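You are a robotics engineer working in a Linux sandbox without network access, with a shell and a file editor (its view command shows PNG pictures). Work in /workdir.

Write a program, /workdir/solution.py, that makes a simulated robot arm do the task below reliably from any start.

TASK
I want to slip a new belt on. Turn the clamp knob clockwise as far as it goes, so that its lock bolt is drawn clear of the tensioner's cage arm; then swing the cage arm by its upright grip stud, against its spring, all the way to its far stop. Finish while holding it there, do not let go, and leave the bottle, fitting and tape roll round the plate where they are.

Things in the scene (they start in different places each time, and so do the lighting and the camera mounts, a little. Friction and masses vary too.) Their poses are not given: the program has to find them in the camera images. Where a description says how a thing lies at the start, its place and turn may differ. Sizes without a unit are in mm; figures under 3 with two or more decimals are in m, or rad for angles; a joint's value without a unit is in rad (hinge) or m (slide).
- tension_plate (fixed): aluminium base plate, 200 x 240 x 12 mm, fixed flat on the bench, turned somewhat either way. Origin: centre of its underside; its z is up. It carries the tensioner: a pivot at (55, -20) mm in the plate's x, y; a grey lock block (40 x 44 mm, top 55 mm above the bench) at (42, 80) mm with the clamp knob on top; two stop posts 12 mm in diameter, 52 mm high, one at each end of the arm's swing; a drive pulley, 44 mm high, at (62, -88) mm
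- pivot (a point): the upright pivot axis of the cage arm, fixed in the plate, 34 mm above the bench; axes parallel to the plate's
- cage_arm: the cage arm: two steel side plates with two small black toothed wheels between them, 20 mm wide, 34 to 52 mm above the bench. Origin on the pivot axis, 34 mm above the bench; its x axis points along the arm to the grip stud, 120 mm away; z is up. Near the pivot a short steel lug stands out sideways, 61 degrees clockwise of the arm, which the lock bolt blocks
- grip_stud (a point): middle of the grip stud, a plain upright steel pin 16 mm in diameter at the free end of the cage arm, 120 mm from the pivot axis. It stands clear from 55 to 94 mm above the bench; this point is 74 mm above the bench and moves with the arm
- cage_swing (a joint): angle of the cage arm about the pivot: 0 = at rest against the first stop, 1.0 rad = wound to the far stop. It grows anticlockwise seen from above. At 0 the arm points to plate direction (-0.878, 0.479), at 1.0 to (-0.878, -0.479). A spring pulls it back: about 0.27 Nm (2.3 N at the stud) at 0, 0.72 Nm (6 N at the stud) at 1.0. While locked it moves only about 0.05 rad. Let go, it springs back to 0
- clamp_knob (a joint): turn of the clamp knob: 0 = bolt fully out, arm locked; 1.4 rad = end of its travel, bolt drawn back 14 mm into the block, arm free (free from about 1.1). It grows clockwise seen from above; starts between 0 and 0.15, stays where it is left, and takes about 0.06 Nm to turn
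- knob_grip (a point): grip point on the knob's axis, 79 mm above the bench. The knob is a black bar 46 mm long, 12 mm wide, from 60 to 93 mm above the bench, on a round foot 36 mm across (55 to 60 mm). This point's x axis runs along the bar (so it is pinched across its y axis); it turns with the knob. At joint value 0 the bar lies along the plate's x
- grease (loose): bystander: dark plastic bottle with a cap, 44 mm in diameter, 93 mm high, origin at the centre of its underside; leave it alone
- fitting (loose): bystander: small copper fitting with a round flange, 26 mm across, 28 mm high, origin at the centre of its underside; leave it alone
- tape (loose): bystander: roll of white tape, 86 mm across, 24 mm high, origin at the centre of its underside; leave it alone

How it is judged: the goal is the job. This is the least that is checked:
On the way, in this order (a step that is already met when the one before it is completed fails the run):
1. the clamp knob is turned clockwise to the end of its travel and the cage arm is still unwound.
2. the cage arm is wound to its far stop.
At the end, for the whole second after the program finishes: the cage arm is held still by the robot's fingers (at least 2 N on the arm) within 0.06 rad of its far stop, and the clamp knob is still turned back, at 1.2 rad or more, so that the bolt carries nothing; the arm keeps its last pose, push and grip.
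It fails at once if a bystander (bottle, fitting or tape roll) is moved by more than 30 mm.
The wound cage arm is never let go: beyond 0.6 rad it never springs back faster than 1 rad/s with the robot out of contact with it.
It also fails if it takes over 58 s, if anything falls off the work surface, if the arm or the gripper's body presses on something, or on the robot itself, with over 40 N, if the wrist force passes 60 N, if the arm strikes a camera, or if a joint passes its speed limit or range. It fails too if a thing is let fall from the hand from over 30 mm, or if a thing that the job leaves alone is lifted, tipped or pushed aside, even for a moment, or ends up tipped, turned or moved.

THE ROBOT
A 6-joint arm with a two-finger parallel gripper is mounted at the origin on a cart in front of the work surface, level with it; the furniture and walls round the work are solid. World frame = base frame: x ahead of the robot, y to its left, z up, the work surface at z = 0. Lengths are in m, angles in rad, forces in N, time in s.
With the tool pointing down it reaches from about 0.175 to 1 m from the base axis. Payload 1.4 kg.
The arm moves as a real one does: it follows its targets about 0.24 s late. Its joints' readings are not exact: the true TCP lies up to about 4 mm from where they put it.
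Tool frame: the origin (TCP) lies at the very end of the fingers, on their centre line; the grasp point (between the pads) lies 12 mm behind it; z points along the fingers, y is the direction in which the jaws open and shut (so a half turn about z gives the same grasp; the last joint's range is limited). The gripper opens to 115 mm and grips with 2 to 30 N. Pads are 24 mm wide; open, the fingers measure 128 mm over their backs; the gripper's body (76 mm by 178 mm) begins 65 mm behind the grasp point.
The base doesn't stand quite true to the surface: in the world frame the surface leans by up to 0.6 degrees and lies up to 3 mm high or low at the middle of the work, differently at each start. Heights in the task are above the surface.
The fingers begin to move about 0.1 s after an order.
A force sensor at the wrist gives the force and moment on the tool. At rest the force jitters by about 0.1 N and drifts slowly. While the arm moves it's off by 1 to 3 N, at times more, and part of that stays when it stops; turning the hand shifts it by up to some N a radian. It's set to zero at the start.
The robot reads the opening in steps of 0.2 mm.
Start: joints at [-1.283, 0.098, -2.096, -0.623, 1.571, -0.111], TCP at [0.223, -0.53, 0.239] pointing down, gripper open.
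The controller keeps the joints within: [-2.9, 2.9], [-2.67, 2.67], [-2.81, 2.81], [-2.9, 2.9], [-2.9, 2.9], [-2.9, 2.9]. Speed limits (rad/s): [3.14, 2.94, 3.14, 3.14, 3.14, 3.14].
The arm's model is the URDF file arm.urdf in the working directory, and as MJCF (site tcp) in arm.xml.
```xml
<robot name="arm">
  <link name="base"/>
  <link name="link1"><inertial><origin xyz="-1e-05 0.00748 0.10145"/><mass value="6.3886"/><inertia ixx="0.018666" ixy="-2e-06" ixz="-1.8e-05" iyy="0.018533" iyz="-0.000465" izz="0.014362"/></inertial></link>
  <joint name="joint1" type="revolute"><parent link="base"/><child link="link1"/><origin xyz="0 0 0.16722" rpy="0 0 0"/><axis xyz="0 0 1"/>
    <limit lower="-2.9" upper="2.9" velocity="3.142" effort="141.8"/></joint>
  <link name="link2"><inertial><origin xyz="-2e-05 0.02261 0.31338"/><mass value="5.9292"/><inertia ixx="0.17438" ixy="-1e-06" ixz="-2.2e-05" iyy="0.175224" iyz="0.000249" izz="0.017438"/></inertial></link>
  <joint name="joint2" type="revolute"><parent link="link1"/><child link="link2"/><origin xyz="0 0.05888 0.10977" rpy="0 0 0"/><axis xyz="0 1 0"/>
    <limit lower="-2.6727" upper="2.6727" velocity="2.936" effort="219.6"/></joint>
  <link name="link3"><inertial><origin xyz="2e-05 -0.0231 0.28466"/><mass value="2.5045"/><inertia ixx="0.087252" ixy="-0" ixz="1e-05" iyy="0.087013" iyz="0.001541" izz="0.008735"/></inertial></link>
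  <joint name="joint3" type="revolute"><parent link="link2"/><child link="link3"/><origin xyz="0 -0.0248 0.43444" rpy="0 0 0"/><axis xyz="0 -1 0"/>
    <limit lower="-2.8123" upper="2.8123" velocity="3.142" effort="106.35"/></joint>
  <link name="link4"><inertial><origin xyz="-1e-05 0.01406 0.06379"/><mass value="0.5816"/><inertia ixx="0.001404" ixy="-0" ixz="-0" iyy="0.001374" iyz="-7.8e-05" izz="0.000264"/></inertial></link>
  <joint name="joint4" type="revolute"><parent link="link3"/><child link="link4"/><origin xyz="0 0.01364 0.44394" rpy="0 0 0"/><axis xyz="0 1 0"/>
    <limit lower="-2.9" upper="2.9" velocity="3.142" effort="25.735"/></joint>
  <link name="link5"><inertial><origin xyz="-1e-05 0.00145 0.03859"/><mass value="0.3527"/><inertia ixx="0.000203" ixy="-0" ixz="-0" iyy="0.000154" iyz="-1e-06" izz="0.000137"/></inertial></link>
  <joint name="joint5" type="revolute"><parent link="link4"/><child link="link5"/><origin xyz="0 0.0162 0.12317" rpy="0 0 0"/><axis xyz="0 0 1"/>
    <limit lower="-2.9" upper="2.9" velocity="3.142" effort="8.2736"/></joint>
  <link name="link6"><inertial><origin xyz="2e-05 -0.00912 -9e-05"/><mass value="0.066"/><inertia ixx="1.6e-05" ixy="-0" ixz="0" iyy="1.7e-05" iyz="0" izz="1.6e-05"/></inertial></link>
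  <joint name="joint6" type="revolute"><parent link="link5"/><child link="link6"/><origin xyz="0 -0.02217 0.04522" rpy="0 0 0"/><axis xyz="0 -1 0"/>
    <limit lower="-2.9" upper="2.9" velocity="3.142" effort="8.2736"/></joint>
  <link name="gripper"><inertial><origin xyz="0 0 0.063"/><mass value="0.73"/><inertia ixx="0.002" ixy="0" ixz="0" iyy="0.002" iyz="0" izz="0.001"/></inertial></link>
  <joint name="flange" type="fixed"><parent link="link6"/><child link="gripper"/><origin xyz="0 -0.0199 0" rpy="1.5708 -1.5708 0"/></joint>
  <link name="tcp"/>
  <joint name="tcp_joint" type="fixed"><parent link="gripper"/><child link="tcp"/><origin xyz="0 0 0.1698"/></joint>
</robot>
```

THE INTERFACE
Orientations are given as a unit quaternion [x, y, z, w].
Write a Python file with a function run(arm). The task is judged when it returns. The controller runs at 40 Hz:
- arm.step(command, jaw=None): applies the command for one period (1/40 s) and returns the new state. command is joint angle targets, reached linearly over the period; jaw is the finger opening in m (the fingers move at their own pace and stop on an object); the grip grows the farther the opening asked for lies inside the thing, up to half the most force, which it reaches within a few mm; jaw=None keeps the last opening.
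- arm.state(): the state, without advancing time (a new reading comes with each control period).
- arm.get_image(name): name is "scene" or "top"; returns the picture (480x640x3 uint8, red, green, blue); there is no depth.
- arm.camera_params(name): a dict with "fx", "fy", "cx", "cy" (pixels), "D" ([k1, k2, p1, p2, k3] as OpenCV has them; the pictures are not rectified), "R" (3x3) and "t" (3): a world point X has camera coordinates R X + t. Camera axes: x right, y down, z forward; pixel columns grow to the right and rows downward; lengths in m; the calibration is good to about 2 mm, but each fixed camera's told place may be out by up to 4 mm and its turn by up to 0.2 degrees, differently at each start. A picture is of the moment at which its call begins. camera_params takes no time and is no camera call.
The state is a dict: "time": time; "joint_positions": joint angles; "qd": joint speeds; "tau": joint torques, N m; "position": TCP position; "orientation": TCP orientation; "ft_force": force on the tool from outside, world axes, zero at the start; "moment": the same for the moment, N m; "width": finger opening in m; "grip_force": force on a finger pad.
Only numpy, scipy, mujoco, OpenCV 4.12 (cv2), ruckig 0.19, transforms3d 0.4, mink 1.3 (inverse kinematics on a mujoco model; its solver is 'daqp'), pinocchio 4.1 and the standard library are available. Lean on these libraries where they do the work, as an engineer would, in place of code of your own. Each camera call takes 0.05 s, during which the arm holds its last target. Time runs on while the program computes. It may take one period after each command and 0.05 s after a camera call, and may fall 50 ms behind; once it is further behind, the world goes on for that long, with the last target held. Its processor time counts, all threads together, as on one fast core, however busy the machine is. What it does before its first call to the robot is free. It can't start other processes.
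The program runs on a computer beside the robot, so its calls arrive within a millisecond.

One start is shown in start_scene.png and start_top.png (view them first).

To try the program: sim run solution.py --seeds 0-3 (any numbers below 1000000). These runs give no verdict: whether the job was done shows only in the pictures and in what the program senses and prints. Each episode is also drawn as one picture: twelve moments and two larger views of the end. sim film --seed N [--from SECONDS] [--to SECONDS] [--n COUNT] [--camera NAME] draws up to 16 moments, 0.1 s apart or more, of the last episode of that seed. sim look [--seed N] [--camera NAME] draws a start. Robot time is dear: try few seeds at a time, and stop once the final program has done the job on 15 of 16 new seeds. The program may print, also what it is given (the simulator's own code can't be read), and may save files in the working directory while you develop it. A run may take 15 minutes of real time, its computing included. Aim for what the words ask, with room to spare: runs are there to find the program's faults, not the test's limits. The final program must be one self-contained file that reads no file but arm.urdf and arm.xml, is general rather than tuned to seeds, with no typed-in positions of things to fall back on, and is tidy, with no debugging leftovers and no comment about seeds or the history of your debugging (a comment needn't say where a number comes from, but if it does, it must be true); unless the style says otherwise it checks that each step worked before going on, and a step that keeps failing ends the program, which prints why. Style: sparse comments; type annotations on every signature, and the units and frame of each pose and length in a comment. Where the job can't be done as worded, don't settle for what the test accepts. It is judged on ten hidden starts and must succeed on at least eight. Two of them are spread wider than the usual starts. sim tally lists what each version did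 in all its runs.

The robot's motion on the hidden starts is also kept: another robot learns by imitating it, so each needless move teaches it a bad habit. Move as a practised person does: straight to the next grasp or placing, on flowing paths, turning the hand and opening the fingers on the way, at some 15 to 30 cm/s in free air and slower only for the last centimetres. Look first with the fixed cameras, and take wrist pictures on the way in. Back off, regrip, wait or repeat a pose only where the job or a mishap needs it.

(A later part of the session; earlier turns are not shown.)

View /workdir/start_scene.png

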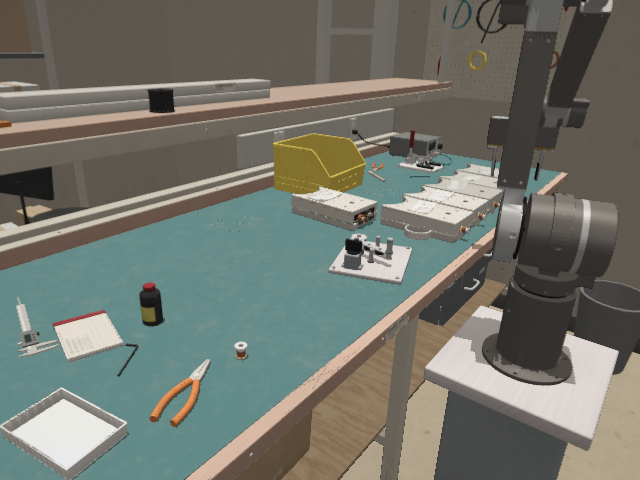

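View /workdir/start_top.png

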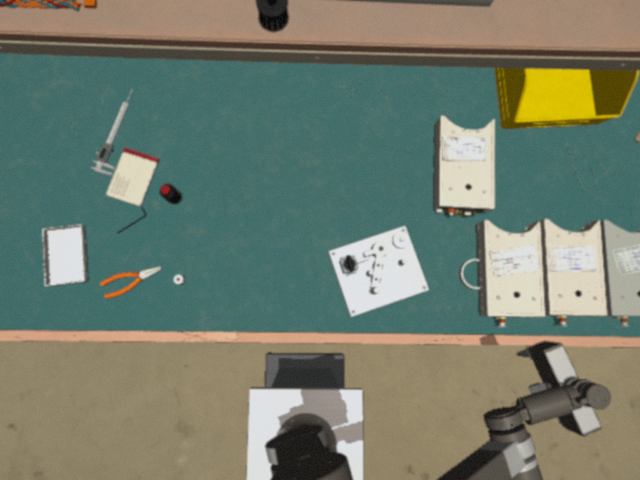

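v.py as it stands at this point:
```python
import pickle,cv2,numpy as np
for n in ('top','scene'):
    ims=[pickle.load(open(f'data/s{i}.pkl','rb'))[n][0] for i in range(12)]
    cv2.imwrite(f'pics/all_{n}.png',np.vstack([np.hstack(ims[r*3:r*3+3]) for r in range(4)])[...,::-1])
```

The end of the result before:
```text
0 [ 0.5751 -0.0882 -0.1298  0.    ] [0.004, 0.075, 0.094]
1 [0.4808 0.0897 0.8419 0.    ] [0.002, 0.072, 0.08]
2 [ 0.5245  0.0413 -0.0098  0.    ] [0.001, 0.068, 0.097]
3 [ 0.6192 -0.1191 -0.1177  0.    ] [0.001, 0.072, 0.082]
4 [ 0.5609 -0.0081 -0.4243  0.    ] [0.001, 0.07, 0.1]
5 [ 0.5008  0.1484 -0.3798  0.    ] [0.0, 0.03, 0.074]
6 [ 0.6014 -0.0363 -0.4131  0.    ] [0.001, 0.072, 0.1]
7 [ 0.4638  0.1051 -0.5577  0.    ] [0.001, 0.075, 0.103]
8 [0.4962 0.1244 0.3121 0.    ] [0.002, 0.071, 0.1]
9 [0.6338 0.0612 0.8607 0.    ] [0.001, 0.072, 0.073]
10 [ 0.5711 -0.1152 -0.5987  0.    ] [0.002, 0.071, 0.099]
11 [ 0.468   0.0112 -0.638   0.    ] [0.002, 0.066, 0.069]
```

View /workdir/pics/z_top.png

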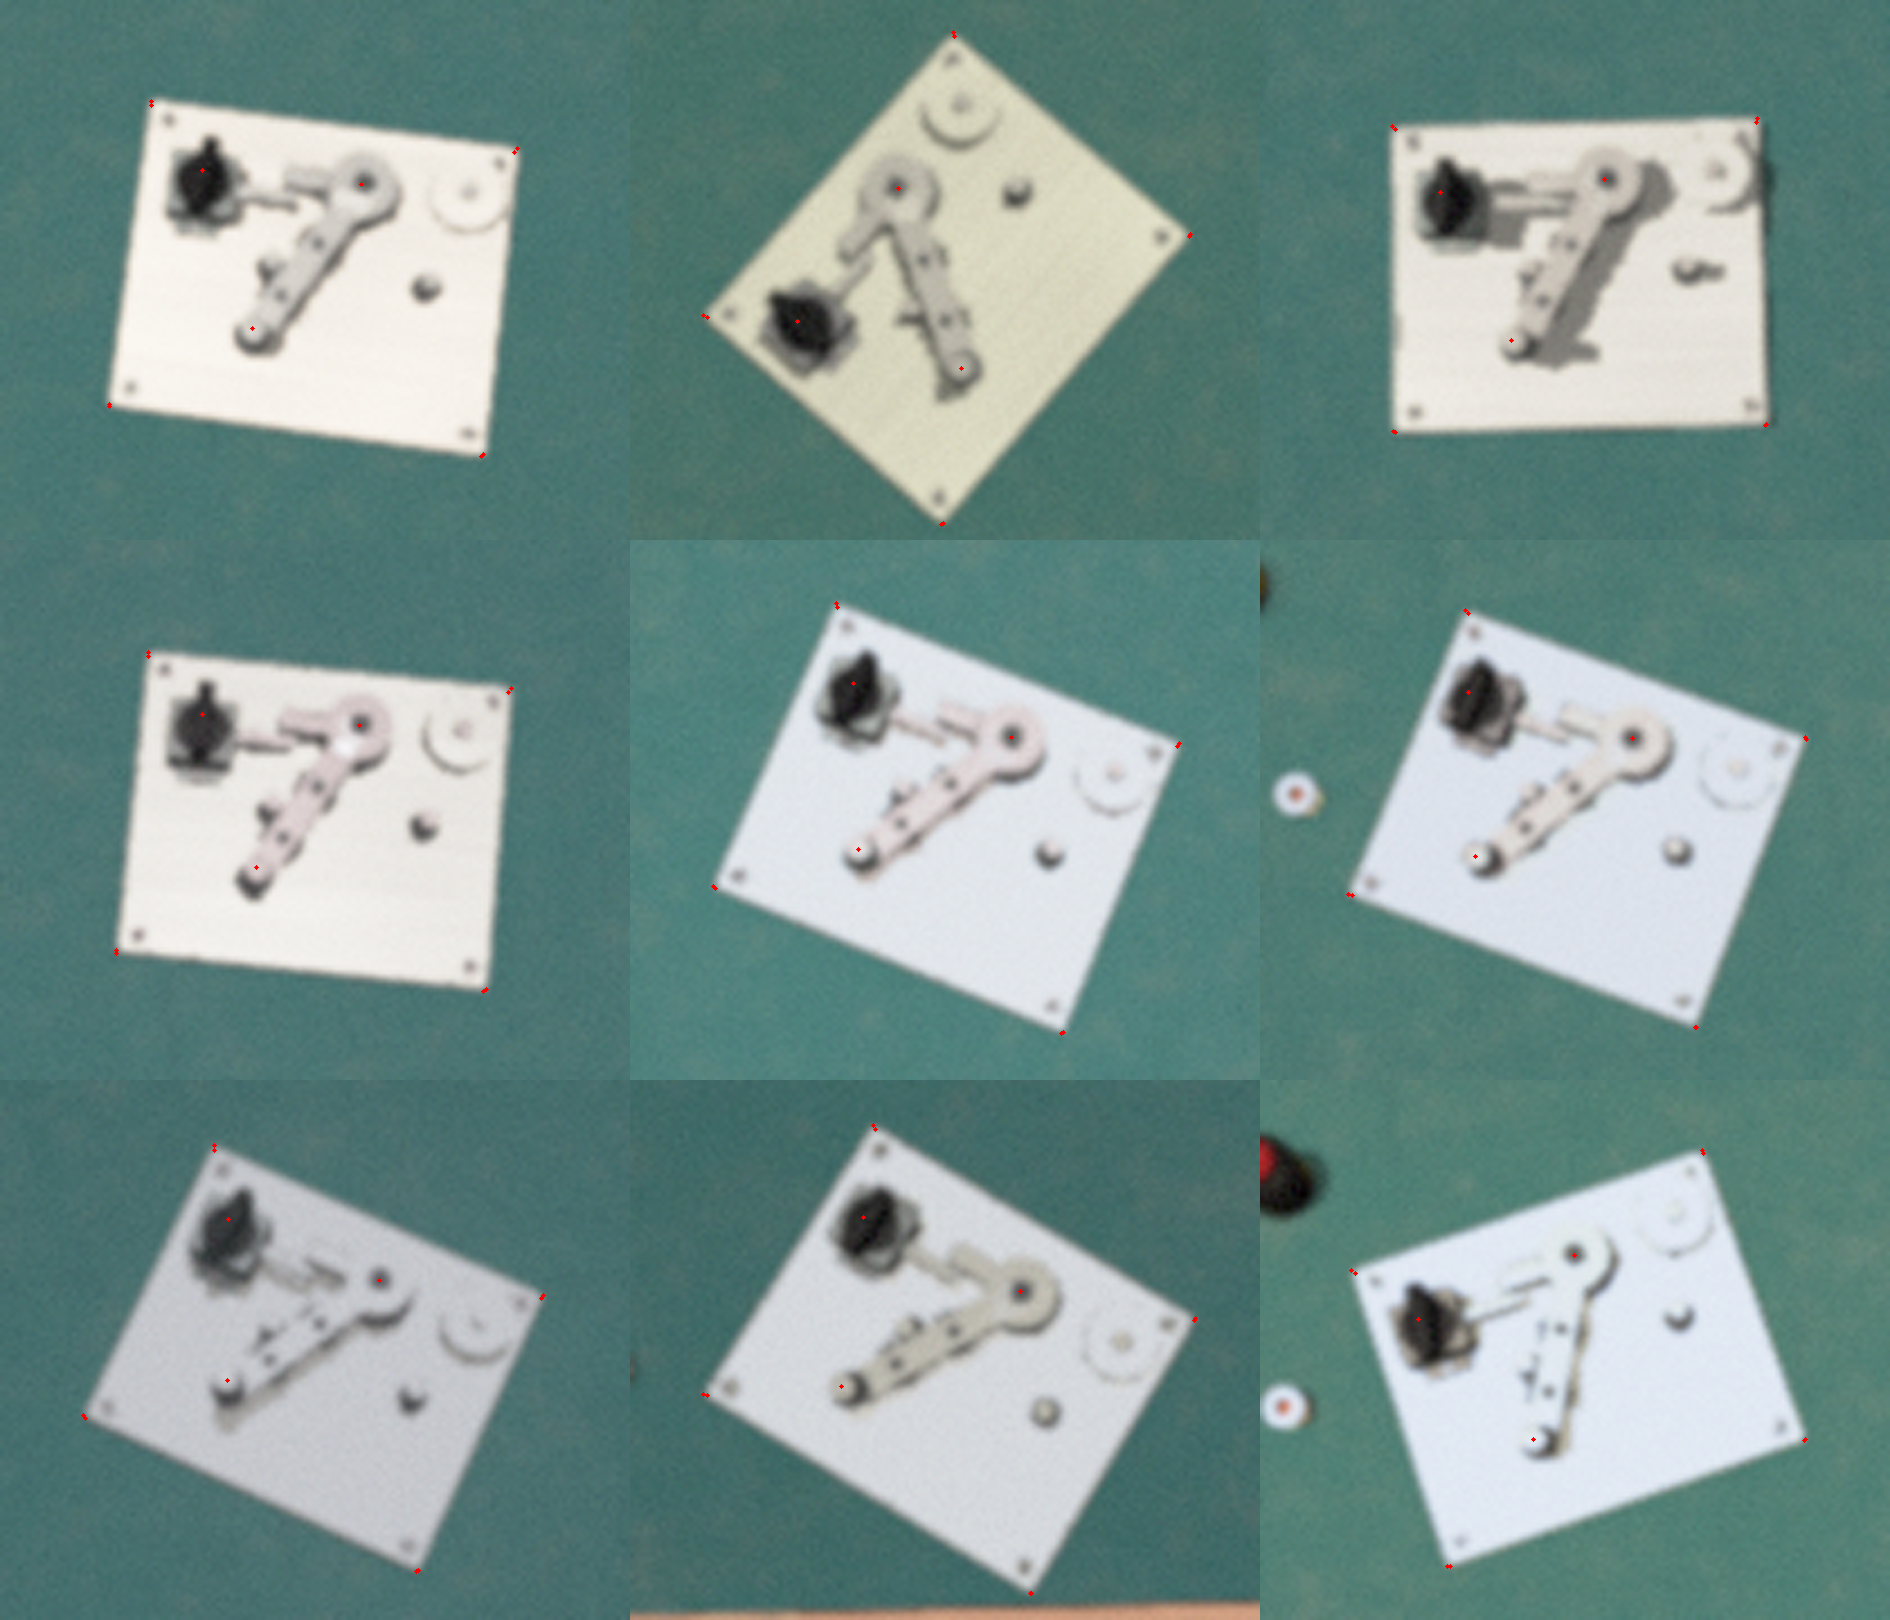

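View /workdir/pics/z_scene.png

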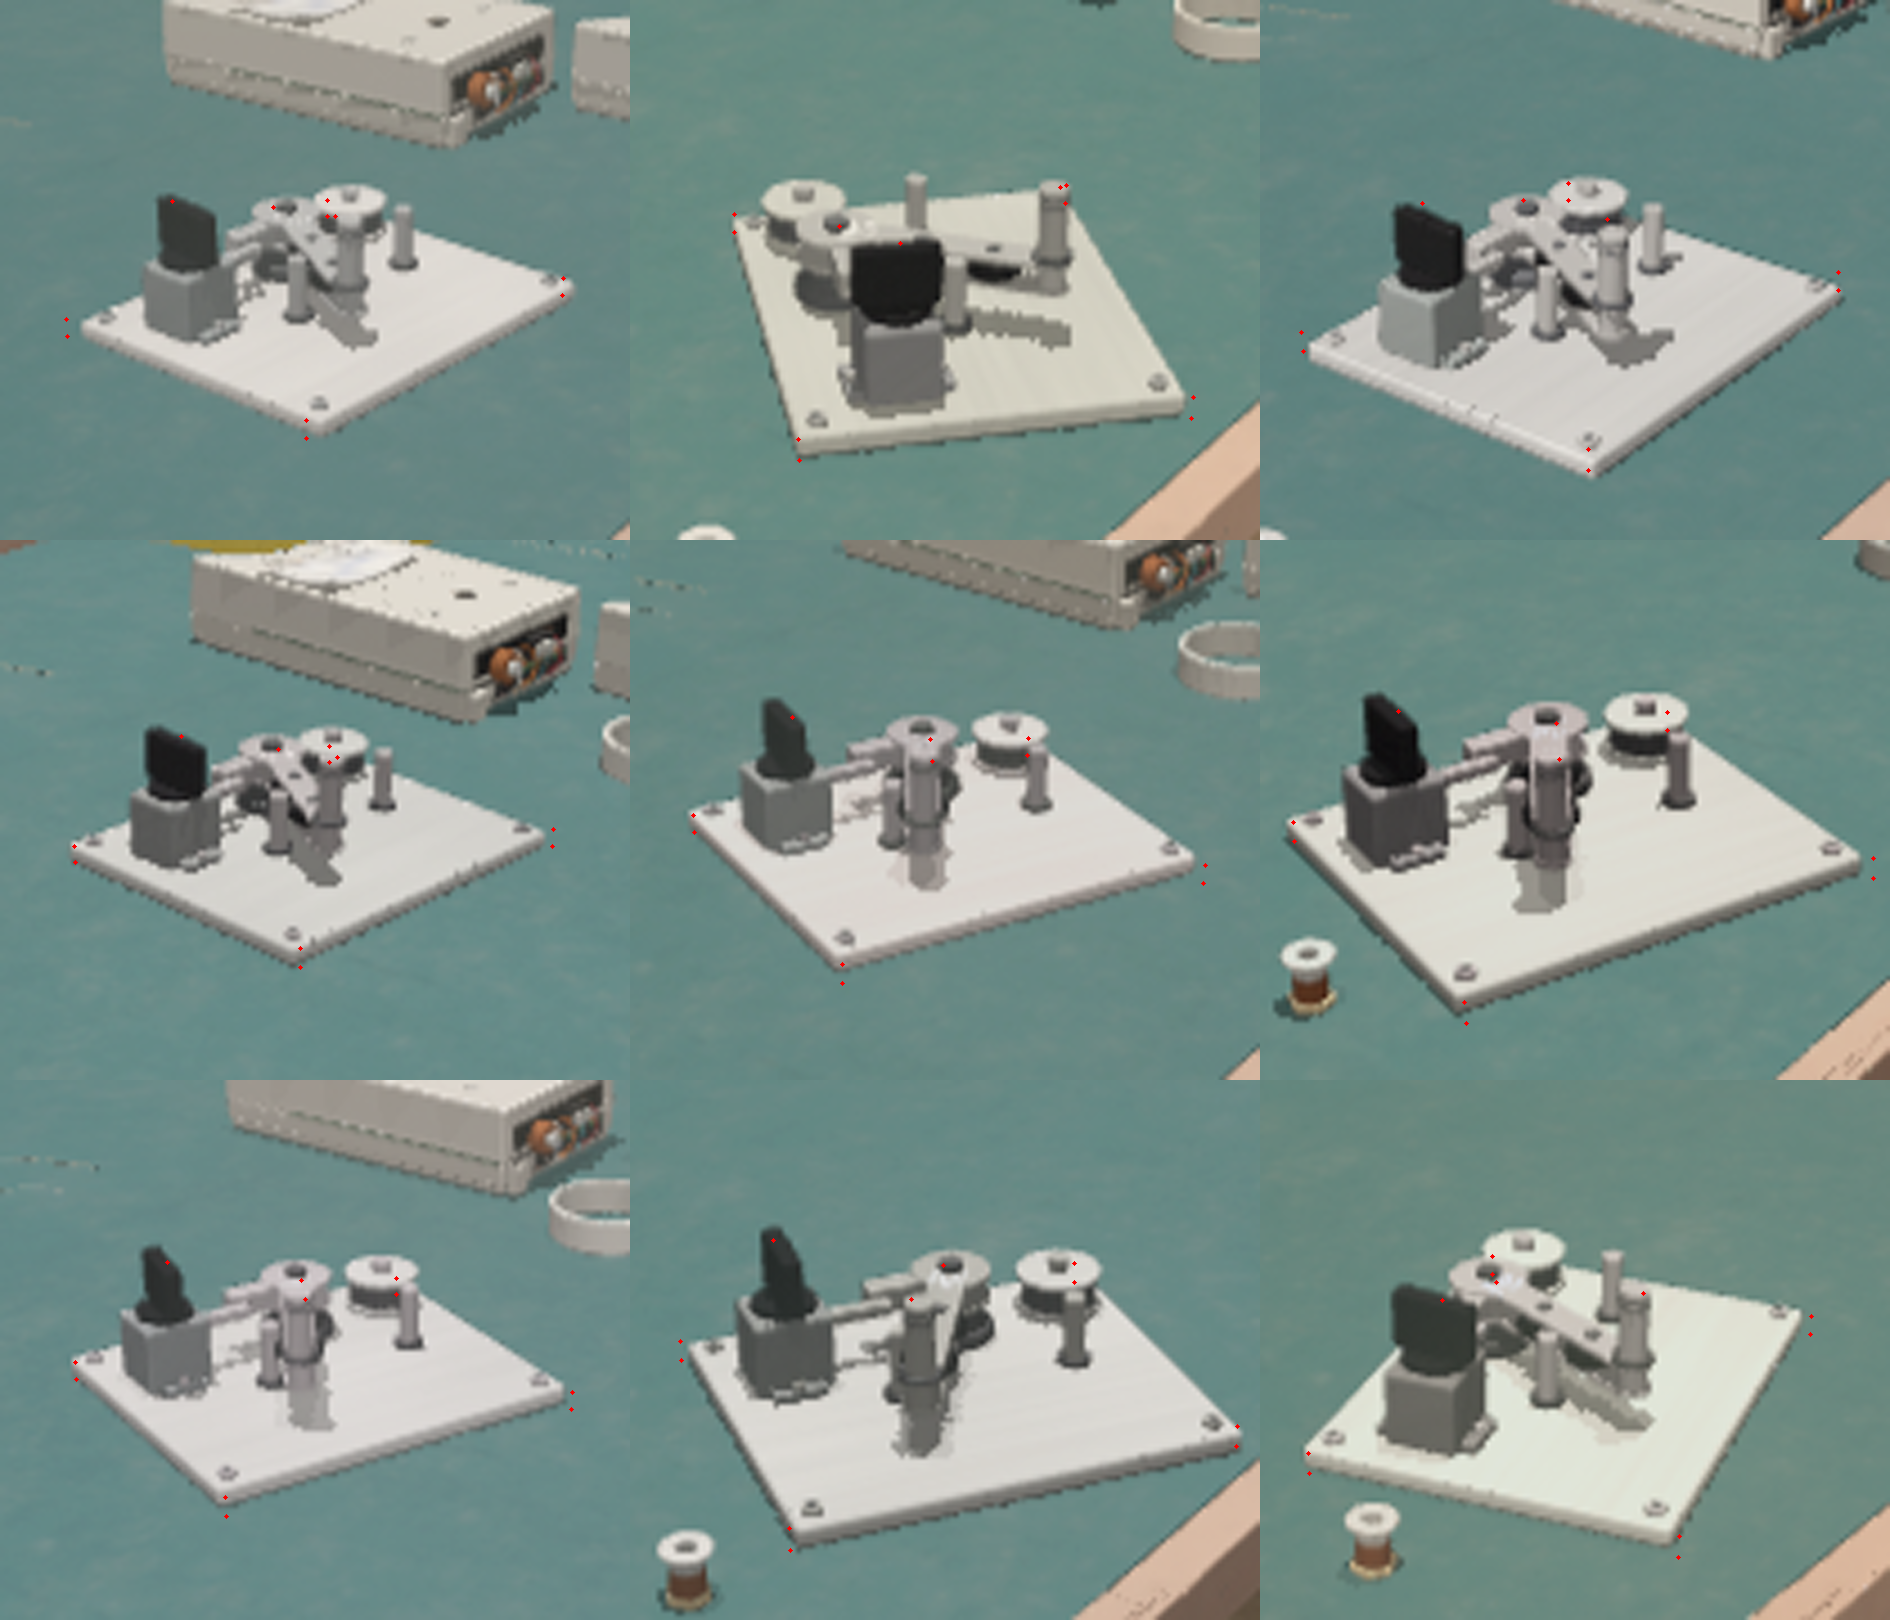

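```bash
cd /workdir; cat > solution.py <<'E'
"""Unlock the belt tensioner, wind its cage arm to the far stop and hold it there.

Lengths are in m, angles in rad, forces in N, moments in N m, times in s. Positions are in
the world frame unless a comment names another. A yaw is anticlockwise about world z.
A hand pose is [x, y, z, yaw]: the TCP, and the yaw of the tool's x axis, fingers down.
A plate pose is [x, y, yaw] of the plate's origin.
"""
from typing import Any, Iterator

import cv2
import mink
import mujoco
import numpy as np
from ruckig import InputParameter, Ruckig, Trajectory
from scipy.interpolate import BSpline
from scipy.ndimage import map_coordinates
from scipy.optimize import least_squares

DT = 1 / 40
LAG = 0.24
JOINT_LIMIT = 2.8

# Plate frame, m.
PLATE_HALF = np.array([0.100, 0.120])
PLATE_TOP = 0.012
KNOB = np.array([0.042, 0.080])
PIVOT = np.array([0.055, -0.020])
STUD_RADIUS = 0.120  # pivot to stud
KNOB_WIDTH = 0.012
STUD_WIDTH = 0.016

# rad; REST_YAW is the cage arm's direction in the plate frame.
REST_YAW = float(np.arctan2(0.479, -0.878))
SWING_END = 1.0
KNOB_START = 0.1
KNOB_END = 1.4

# TCP heights and finger opening, m.
KNOB_Z = 0.071
STUD_Z = 0.067
CLEAR_Z = 0.125
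JAW_OPEN = 0.052


class StepFailed(Exception):
    """A step of the job did not work."""


def rotation(yaw: float) -> np.ndarray:
    return np.array([[np.cos(yaw), -np.sin(yaw)], [np.sin(yaw), np.cos(yaw)]])


def heading(yaw: float) -> np.ndarray:
    return np.array([np.cos(yaw), np.sin(yaw)])


def on_plate(plate: np.ndarray, xy: np.ndarray) -> np.ndarray:
    """Plate-frame xy (m) to world xy (m)."""
    return plate[:2] + xy @ rotation(plate[2]).T


def project(camera: dict, xy: np.ndarray, z: float | np.ndarray) -> np.ndarray:
    """World xy and height z (m) to pixels (column, row)."""
    points = np.concatenate([xy, np.broadcast_to(z, xy.shape[:-1])[..., None]], axis=-1)
    matrix = np.array([[camera["fx"], 0, camera["cx"]], [0, camera["fy"], camera["cy"]], [0, 0, 1]])
    pixels, _ = cv2.projectPoints(
        points.reshape(-1, 3), cv2.Rodrigues(camera["R"])[0], camera["t"], matrix, camera["D"])
    return pixels.reshape(xy.shape)


def sample(image: np.ndarray, pixels: np.ndarray) -> np.ndarray:
    return map_coordinates(image, [pixels[..., 1], pixels[..., 0]], order=1, mode="nearest")


def match_plate(grey: np.ndarray, camera: dict) -> np.ndarray:
    """Rough plate pose: a bright rectangle with a dark lock block, sought within reach."""
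    cell, half = 0.008, 22  # m per cell; the template's half size in cells
    grid = np.stack(np.meshgrid(np.arange(0.1, 1.1, cell), np.arange(-0.7, 0.7, cell), indexing="ij"), -1)
    view = sample(cv2.GaussianBlur(grey, (0, 0), 1.0), project(camera, grid, PLATE_TOP))
    patch = np.moveaxis(np.mgrid[-half:half + 1, -half:half + 1], 0, -1) * cell
    best_score, best = -np.inf, np.zeros(3)
    for yaw in np.radians(np.arange(-180, 180, 6)):
        local = patch @ rotation(yaw)
        outside = (np.abs(local) - PLATE_HALF).max(axis=-1)
        template = np.clip(0.5 - outside / cell, 0, 1)
        template[np.linalg.norm(local - KNOB, axis=-1) < 0.022] = 0
        used = outside < 0.025
        template = (template - template[used].mean()) * used
        scores = cv2.matchTemplate(view, template.astype(np.float32), cv2.TM_CCORR)
        _, score, _, (column, row) = cv2.minMaxLoc(scores)
        if score > best_score:
            best_score, best = score, np.append(grid[row + half, column + half], yaw)
    return best


def fit_outline(grey: np.ndarray, camera: dict, plate: np.ndarray, span: float) -> tuple[np.ndarray, float]:
    """Refit the plate pose to edges within span (m) of its outline; also the share that fit."""
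    normals = np.repeat([[1.0, 0], [0, 1], [-1, 0], [0, -1]], 20, axis=0)
    along = np.tile(np.linspace(-0.85, 0.85, 20), 4)[:, None] * normals[:, ::-1]
    outline = (normals + along) * PLATE_HALF  # plate frame, m
    offsets = np.linspace(-span, span, 61)
    probes = on_plate(plate, outline[:, None] + offsets[:, None] * normals[:, None])
    slope = np.gradient(sample(grey, project(camera, probes, PLATE_TOP)), axis=1)
    drop = np.maximum(0.5 * slope.min(axis=1, keepdims=True) - slope, 0) + 1e-9
    edges = (probes * drop[..., None]).sum(axis=1) / drop.sum(axis=1, keepdims=True)

    def misfit(pose: np.ndarray) -> np.ndarray:
        return (((edges - pose[:2]) @ rotation(pose[2]) - outline) * normals).sum(axis=1)

    fit = least_squares(misfit, plate, loss="cauchy", f_scale=0.001)
    return fit.x, float(np.mean(np.abs(fit.fun) < 0.002))


def find_plate(arm: Any) -> np.ndarray:
    """Plate pose from the top camera."""
    camera = arm.camera_params("top")
    for _ in range(3):
        grey = arm.get_image("top").min(axis=2).astype(np.float32)
        plate = match_plate(grey, camera)
        for span in (0.014, 0.007):
            plate, share = fit_outline(grey, camera, plate, span)
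        lock, opposite = sample(grey, project(camera, on_plate(plate, np.array([KNOB, -KNOB])), 0.06))
        if share > 0.7 and lock < 0.6 * opposite:
            return plate
    raise StepFailed("the tension plate was not found in the top picture")


def profile(length: float, speed: float, acceleration: float, end_speed: float = 0.0) -> np.ndarray:
    """Jerk-limited progress from 0 to length (m or rad), one value per control period."""
    request = InputParameter(1)
    request.current_position, request.target_position = [0.0], [length]
    request.target_velocity = [end_speed]
    request.max_velocity, request.max_acceleration = [speed], [acceleration]
    request.max_jerk = [5 * acceleration]
    trajectory = Trajectory(1)
    Ruckig(1).calculate(request, trajectory)
    times = np.minimum(np.arange(DT, trajectory.duration + DT, DT), trajectory.duration)
    return np.array([trajectory.at_time(t)[0][0] for t in times])


def flowing_path(poses: list[np.ndarray], speed: float) -> np.ndarray:
    """Hand poses per period along a curve that rounds off the given ones; speed in m/s."""
    knots = np.r_[0, 0, 0, np.linspace(0, 1, len(poses) - 2), 1, 1, 1]
    curve = BSpline(knots, np.array(poses), 3)(np.linspace(0, 1, 400))
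    travelled = np.r_[0, np.cumsum(np.linalg.norm(np.diff(curve[:, :3], axis=0), axis=1))]
    progress = profile(travelled[-1], speed, 0.45)
    return np.column_stack([np.interp(progress, travelled, axis) for axis in curve.T])


class Hand:
    """Sends hand poses to the arm and reads what the hand feels."""

    def __init__(self, arm: Any, model: mujoco.MjModel) -> None:
        self.arm = arm
        self.ik = mink.Configuration(model)
        self.task = mink.FrameTask("tcp", "site", position_cost=1.0, orientation_cost=0.3)
        self.state = arm.state()
        self.ik.update(self.state["joint_positions"])
        self.target = self.pose()
        self.bias = np.zeros(3)
        self.twist_bias = 0.0

    def pose(self) -> np.ndarray:
        """Measured hand pose; with the fingers down its yaw is joint 1 less joint 6."""
        joints = self.state["joint_positions"]
        return np.append(self.state["position"], joints[0] - joints[5])

    def force(self) -> np.ndarray:
        return self.state["ft_force"] - self.bias

    def twist(self) -> float:
        return float(self.state["moment"][2] - self.twist_bias)

    def tare(self) -> None:
        self.bias = self.state["ft_force"].copy()
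        self.twist_bias = self.state["moment"][2]

    def step(self, pose: np.ndarray, jaw: float | None = None) -> None:
        """One period towards a hand pose, with finger opening jaw (m)."""
        down = mink.SO3.from_rpy_radians(np.pi, 0.0, pose[3])
        self.task.set_target(mink.SE3.from_rotation_and_translation(down, pose[:3]))
        for _ in range(2):
            self.ik.integrate_inplace(mink.solve_ik(self.ik, [self.task], DT, "daqp", damping=1e-6), DT)
        self.target = pose.copy()
        self.state = self.arm.step(self.ik.q, jaw)
E
cat > exp1.py <<'E'
exec(open('solution.py').read())
E
cat > tv.py <<'E'
import pickle,time,numpy as np,solution as S,vis
for i in range(12):
    d=pickle.load(open(f'data/s{i}.pkl','rb')); img,cam=d['top']
    t=time.process_time()
    g=img.min(axis=2).astype(np.float32); p0=S.match_plate(g,cam); t1=time.process_time()
    p,s=S.fit_outline(g,cam,p0,.014); p,s=S.fit_outline(g,cam,p,.007)
    print(i,p0.round(3),p.round(4),s,(p-vis.coarse(img,cam)[0][:3]).round(4),round(t1-t,3),round(time.process_time()-t1,3))
E
python tv.py
cp solution.py exp1.py; cat >> exp1.py <<'E'

import pickle
MODEL=mujoco.MjModel.from_xml_path('arm.xml')
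def run(arm):
    plate=find_plate(arm); print(plate, arm.state()['time'])
    h=Hand(arm,MODEL); log=[]
    def st(p,j,tag):
        h.step(p,j); s=h.state
        log.append(np.r_[s['time'],tag,p,h.pose(),s['ft_force'],s['moment'],s['width'],s['grip_force']])
    try:
        k=np.r_[on_plate(plate,KNOB),KNOB_Z,plate[2]-KNOB_START]
        a=h.target; up=lambda p,z: np.r_[p[:2],z,p[3]]
        for p in flowing_path([a,up((a+k)/2,.22),up(k,.19),up(k,.13),k],.28): st(p,JAW_OPEN,0)
        for _ in range(30): st(k,None,1)
        h.tare()
        for _ in range(50): st(k,0.,2)
        sh=np.zeros(4)
        def adm(g=.0015):
            f=h.force()[:2]; n=np.linalg.norm(f)
            sh[:2]+=g*DT*f*max(0,1-1/n)
        for _ in range(60): adm(); st(k+sh,0.,3)
        for a in profile(1.36,.9,2.): adm(); st(k+sh-[0,0,0,a],0.,4)
        for _ in range(30): adm(); st(k+sh-[0,0,0,a],0.,5)
        a=h.target
        for _ in range(25): st(a,JAW_OPEN,6)
        piv=on_plate(plate,PIVOT)+sh[:2]; print(sh)
        sp=lambda t: np.r_[piv+STUD_RADIUS*heading(plate[2]+REST_YAW+t),STUD_Z,plate[2]+REST_YAW+t-np.pi]
        s0=sp(0)
        for p in flowing_path([a,up(a,.11),up(a,.135),up(s0,.135),up(s0,.11),s0],.2): st(p,JAW_OPEN,7)
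        for _ in range(20): st(s0,None,8)
        h.tare()
        for _ in range(40): st(s0,0.,9)
        for t in profile(.95,.7,1.5): st(sp(t),0.,10)
        for _ in range(100):
            t+=.05*DT; st(sp(t),0.,11)
            if -h.force()[:2]@heading(plate[2]+REST_YAW+t+np.pi/2)>13: break
        for _ in range(30): st(sp(t),0.,12)
        print(t)
    finally:
        pickle.dump((plate,np.array(log)),open(f'data/l{int(plate[0]*1e4)}.pkl','wb'))
E
sim run exp1.py --seeds 0-2; python -c "import matplotlib"
```

```text
0 [ 0.572 -0.092 -0.105] [ 0.5757 -0.0878 -0.1312] 0.825 [ 0.0006  0.0004 -0.0014] 0.038 0.019
1 [0.484 0.092 0.838] [0.4809 0.09   0.8429] 1.0 [0.0001 0.0003 0.0011] 0.033 0.013
2 [0.524 0.044 0.   ] [ 0.5242  0.0413 -0.0043] 0.9625 [-0.0003 -0.0001  0.0056] 0.034 0.011
3 [ 0.62  -0.116 -0.105] [ 0.6192 -0.1195 -0.1177] 1.0 [-0.     -0.0003  0.0001] 0.032 0.011
4 [ 0.564 -0.004 -0.419] [ 0.5609 -0.0082 -0.425 ] 1.0 [-0.     -0.0001 -0.0007] 0.031 0.011
5 [ 0.5    0.148 -0.419] [ 0.5006  0.1485 -0.3798] 1.0 [-0.0002  0.0001 -0.    ] 0.033 0.011
6 [ 0.604 -0.036 -0.419] [ 0.6014 -0.0363 -0.4135] 1.0 [ 0.      0.     -0.0004] 0.033 0.012
7 [ 0.468  0.108 -0.524] [ 0.4638  0.1049 -0.5564] 1.0 [-0.     -0.0002  0.0013] 0.031 0.012
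8 [0.5   0.124 0.314] [0.4961 0.1243 0.3123] 1.0 [-0.0002 -0.0001  0.0003] 0.032 0.011
9 [0.636 0.06  0.838] [0.6337 0.0613 0.8612] 1.0 [-0.0001  0.0001  0.0005] 0.031 0.011
10 [ 0.572 -0.116 -0.628] [ 0.5714 -0.1152 -0.5981] 1.0 [ 0.0003 -0.      0.0006] 0.032 0.011
11 [ 0.468  0.012 -0.628] [ 0.468   0.0111 -0.6363] 1.0 [-0.     -0.0002  0.0017] 0.031 0.01
seed 0: ran (19.77 s)
  peaks (forces smoothed over 0.04 s; joint_speed as a share of its limit): {'wrist_N': 22.14, 'joint_speed': 0.59}
  printed:
    [ 0.57573422 -0.08782705 -0.13122719] 0.05
    [-1.64914408e-03  3.29464526e-05  0.00000000e+00  0.00000000e+00]
    1.048749999999998
seed 1: ran (19.7 s)
  peaks (forces smoothed over 0.04 s; joint_speed as a share of its limit): {'wrist_N': 31.95, 'joint_speed': 0.66}
  printed:
    [0.48085303 0.09003482 0.8429382 ] 0.05
    [ 0.0055566  -0.00174875  0.          0.        ]
    1.0299999999999985
seed 2: ran (19.67 s)
  peaks (forces smoothed over 0.04 s; joint_speed as a share of its limit): {'wrist_N': 22.88, 'joint_speed': 0.59}
  printed:
    [ 0.52421424  0.04126603 -0.00426133] 0.05
    [ 0.00052937 -0.00198368  0.          0.        ]
    1.0299999999999985
seed 0 drawn, picture: /workdir/pics/film_15_0.png
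seed 1 drawn, picture: /workdir/pics/film_15_1.png
seed 2 drawn, picture: /workdir/pics/film_15_2.png
3 run
Traceback (most recent call last):
  File "<string>", line 1, in <module>
    import matplotlib
ModuleNotFoundError: No module named 'matplotlib'
```

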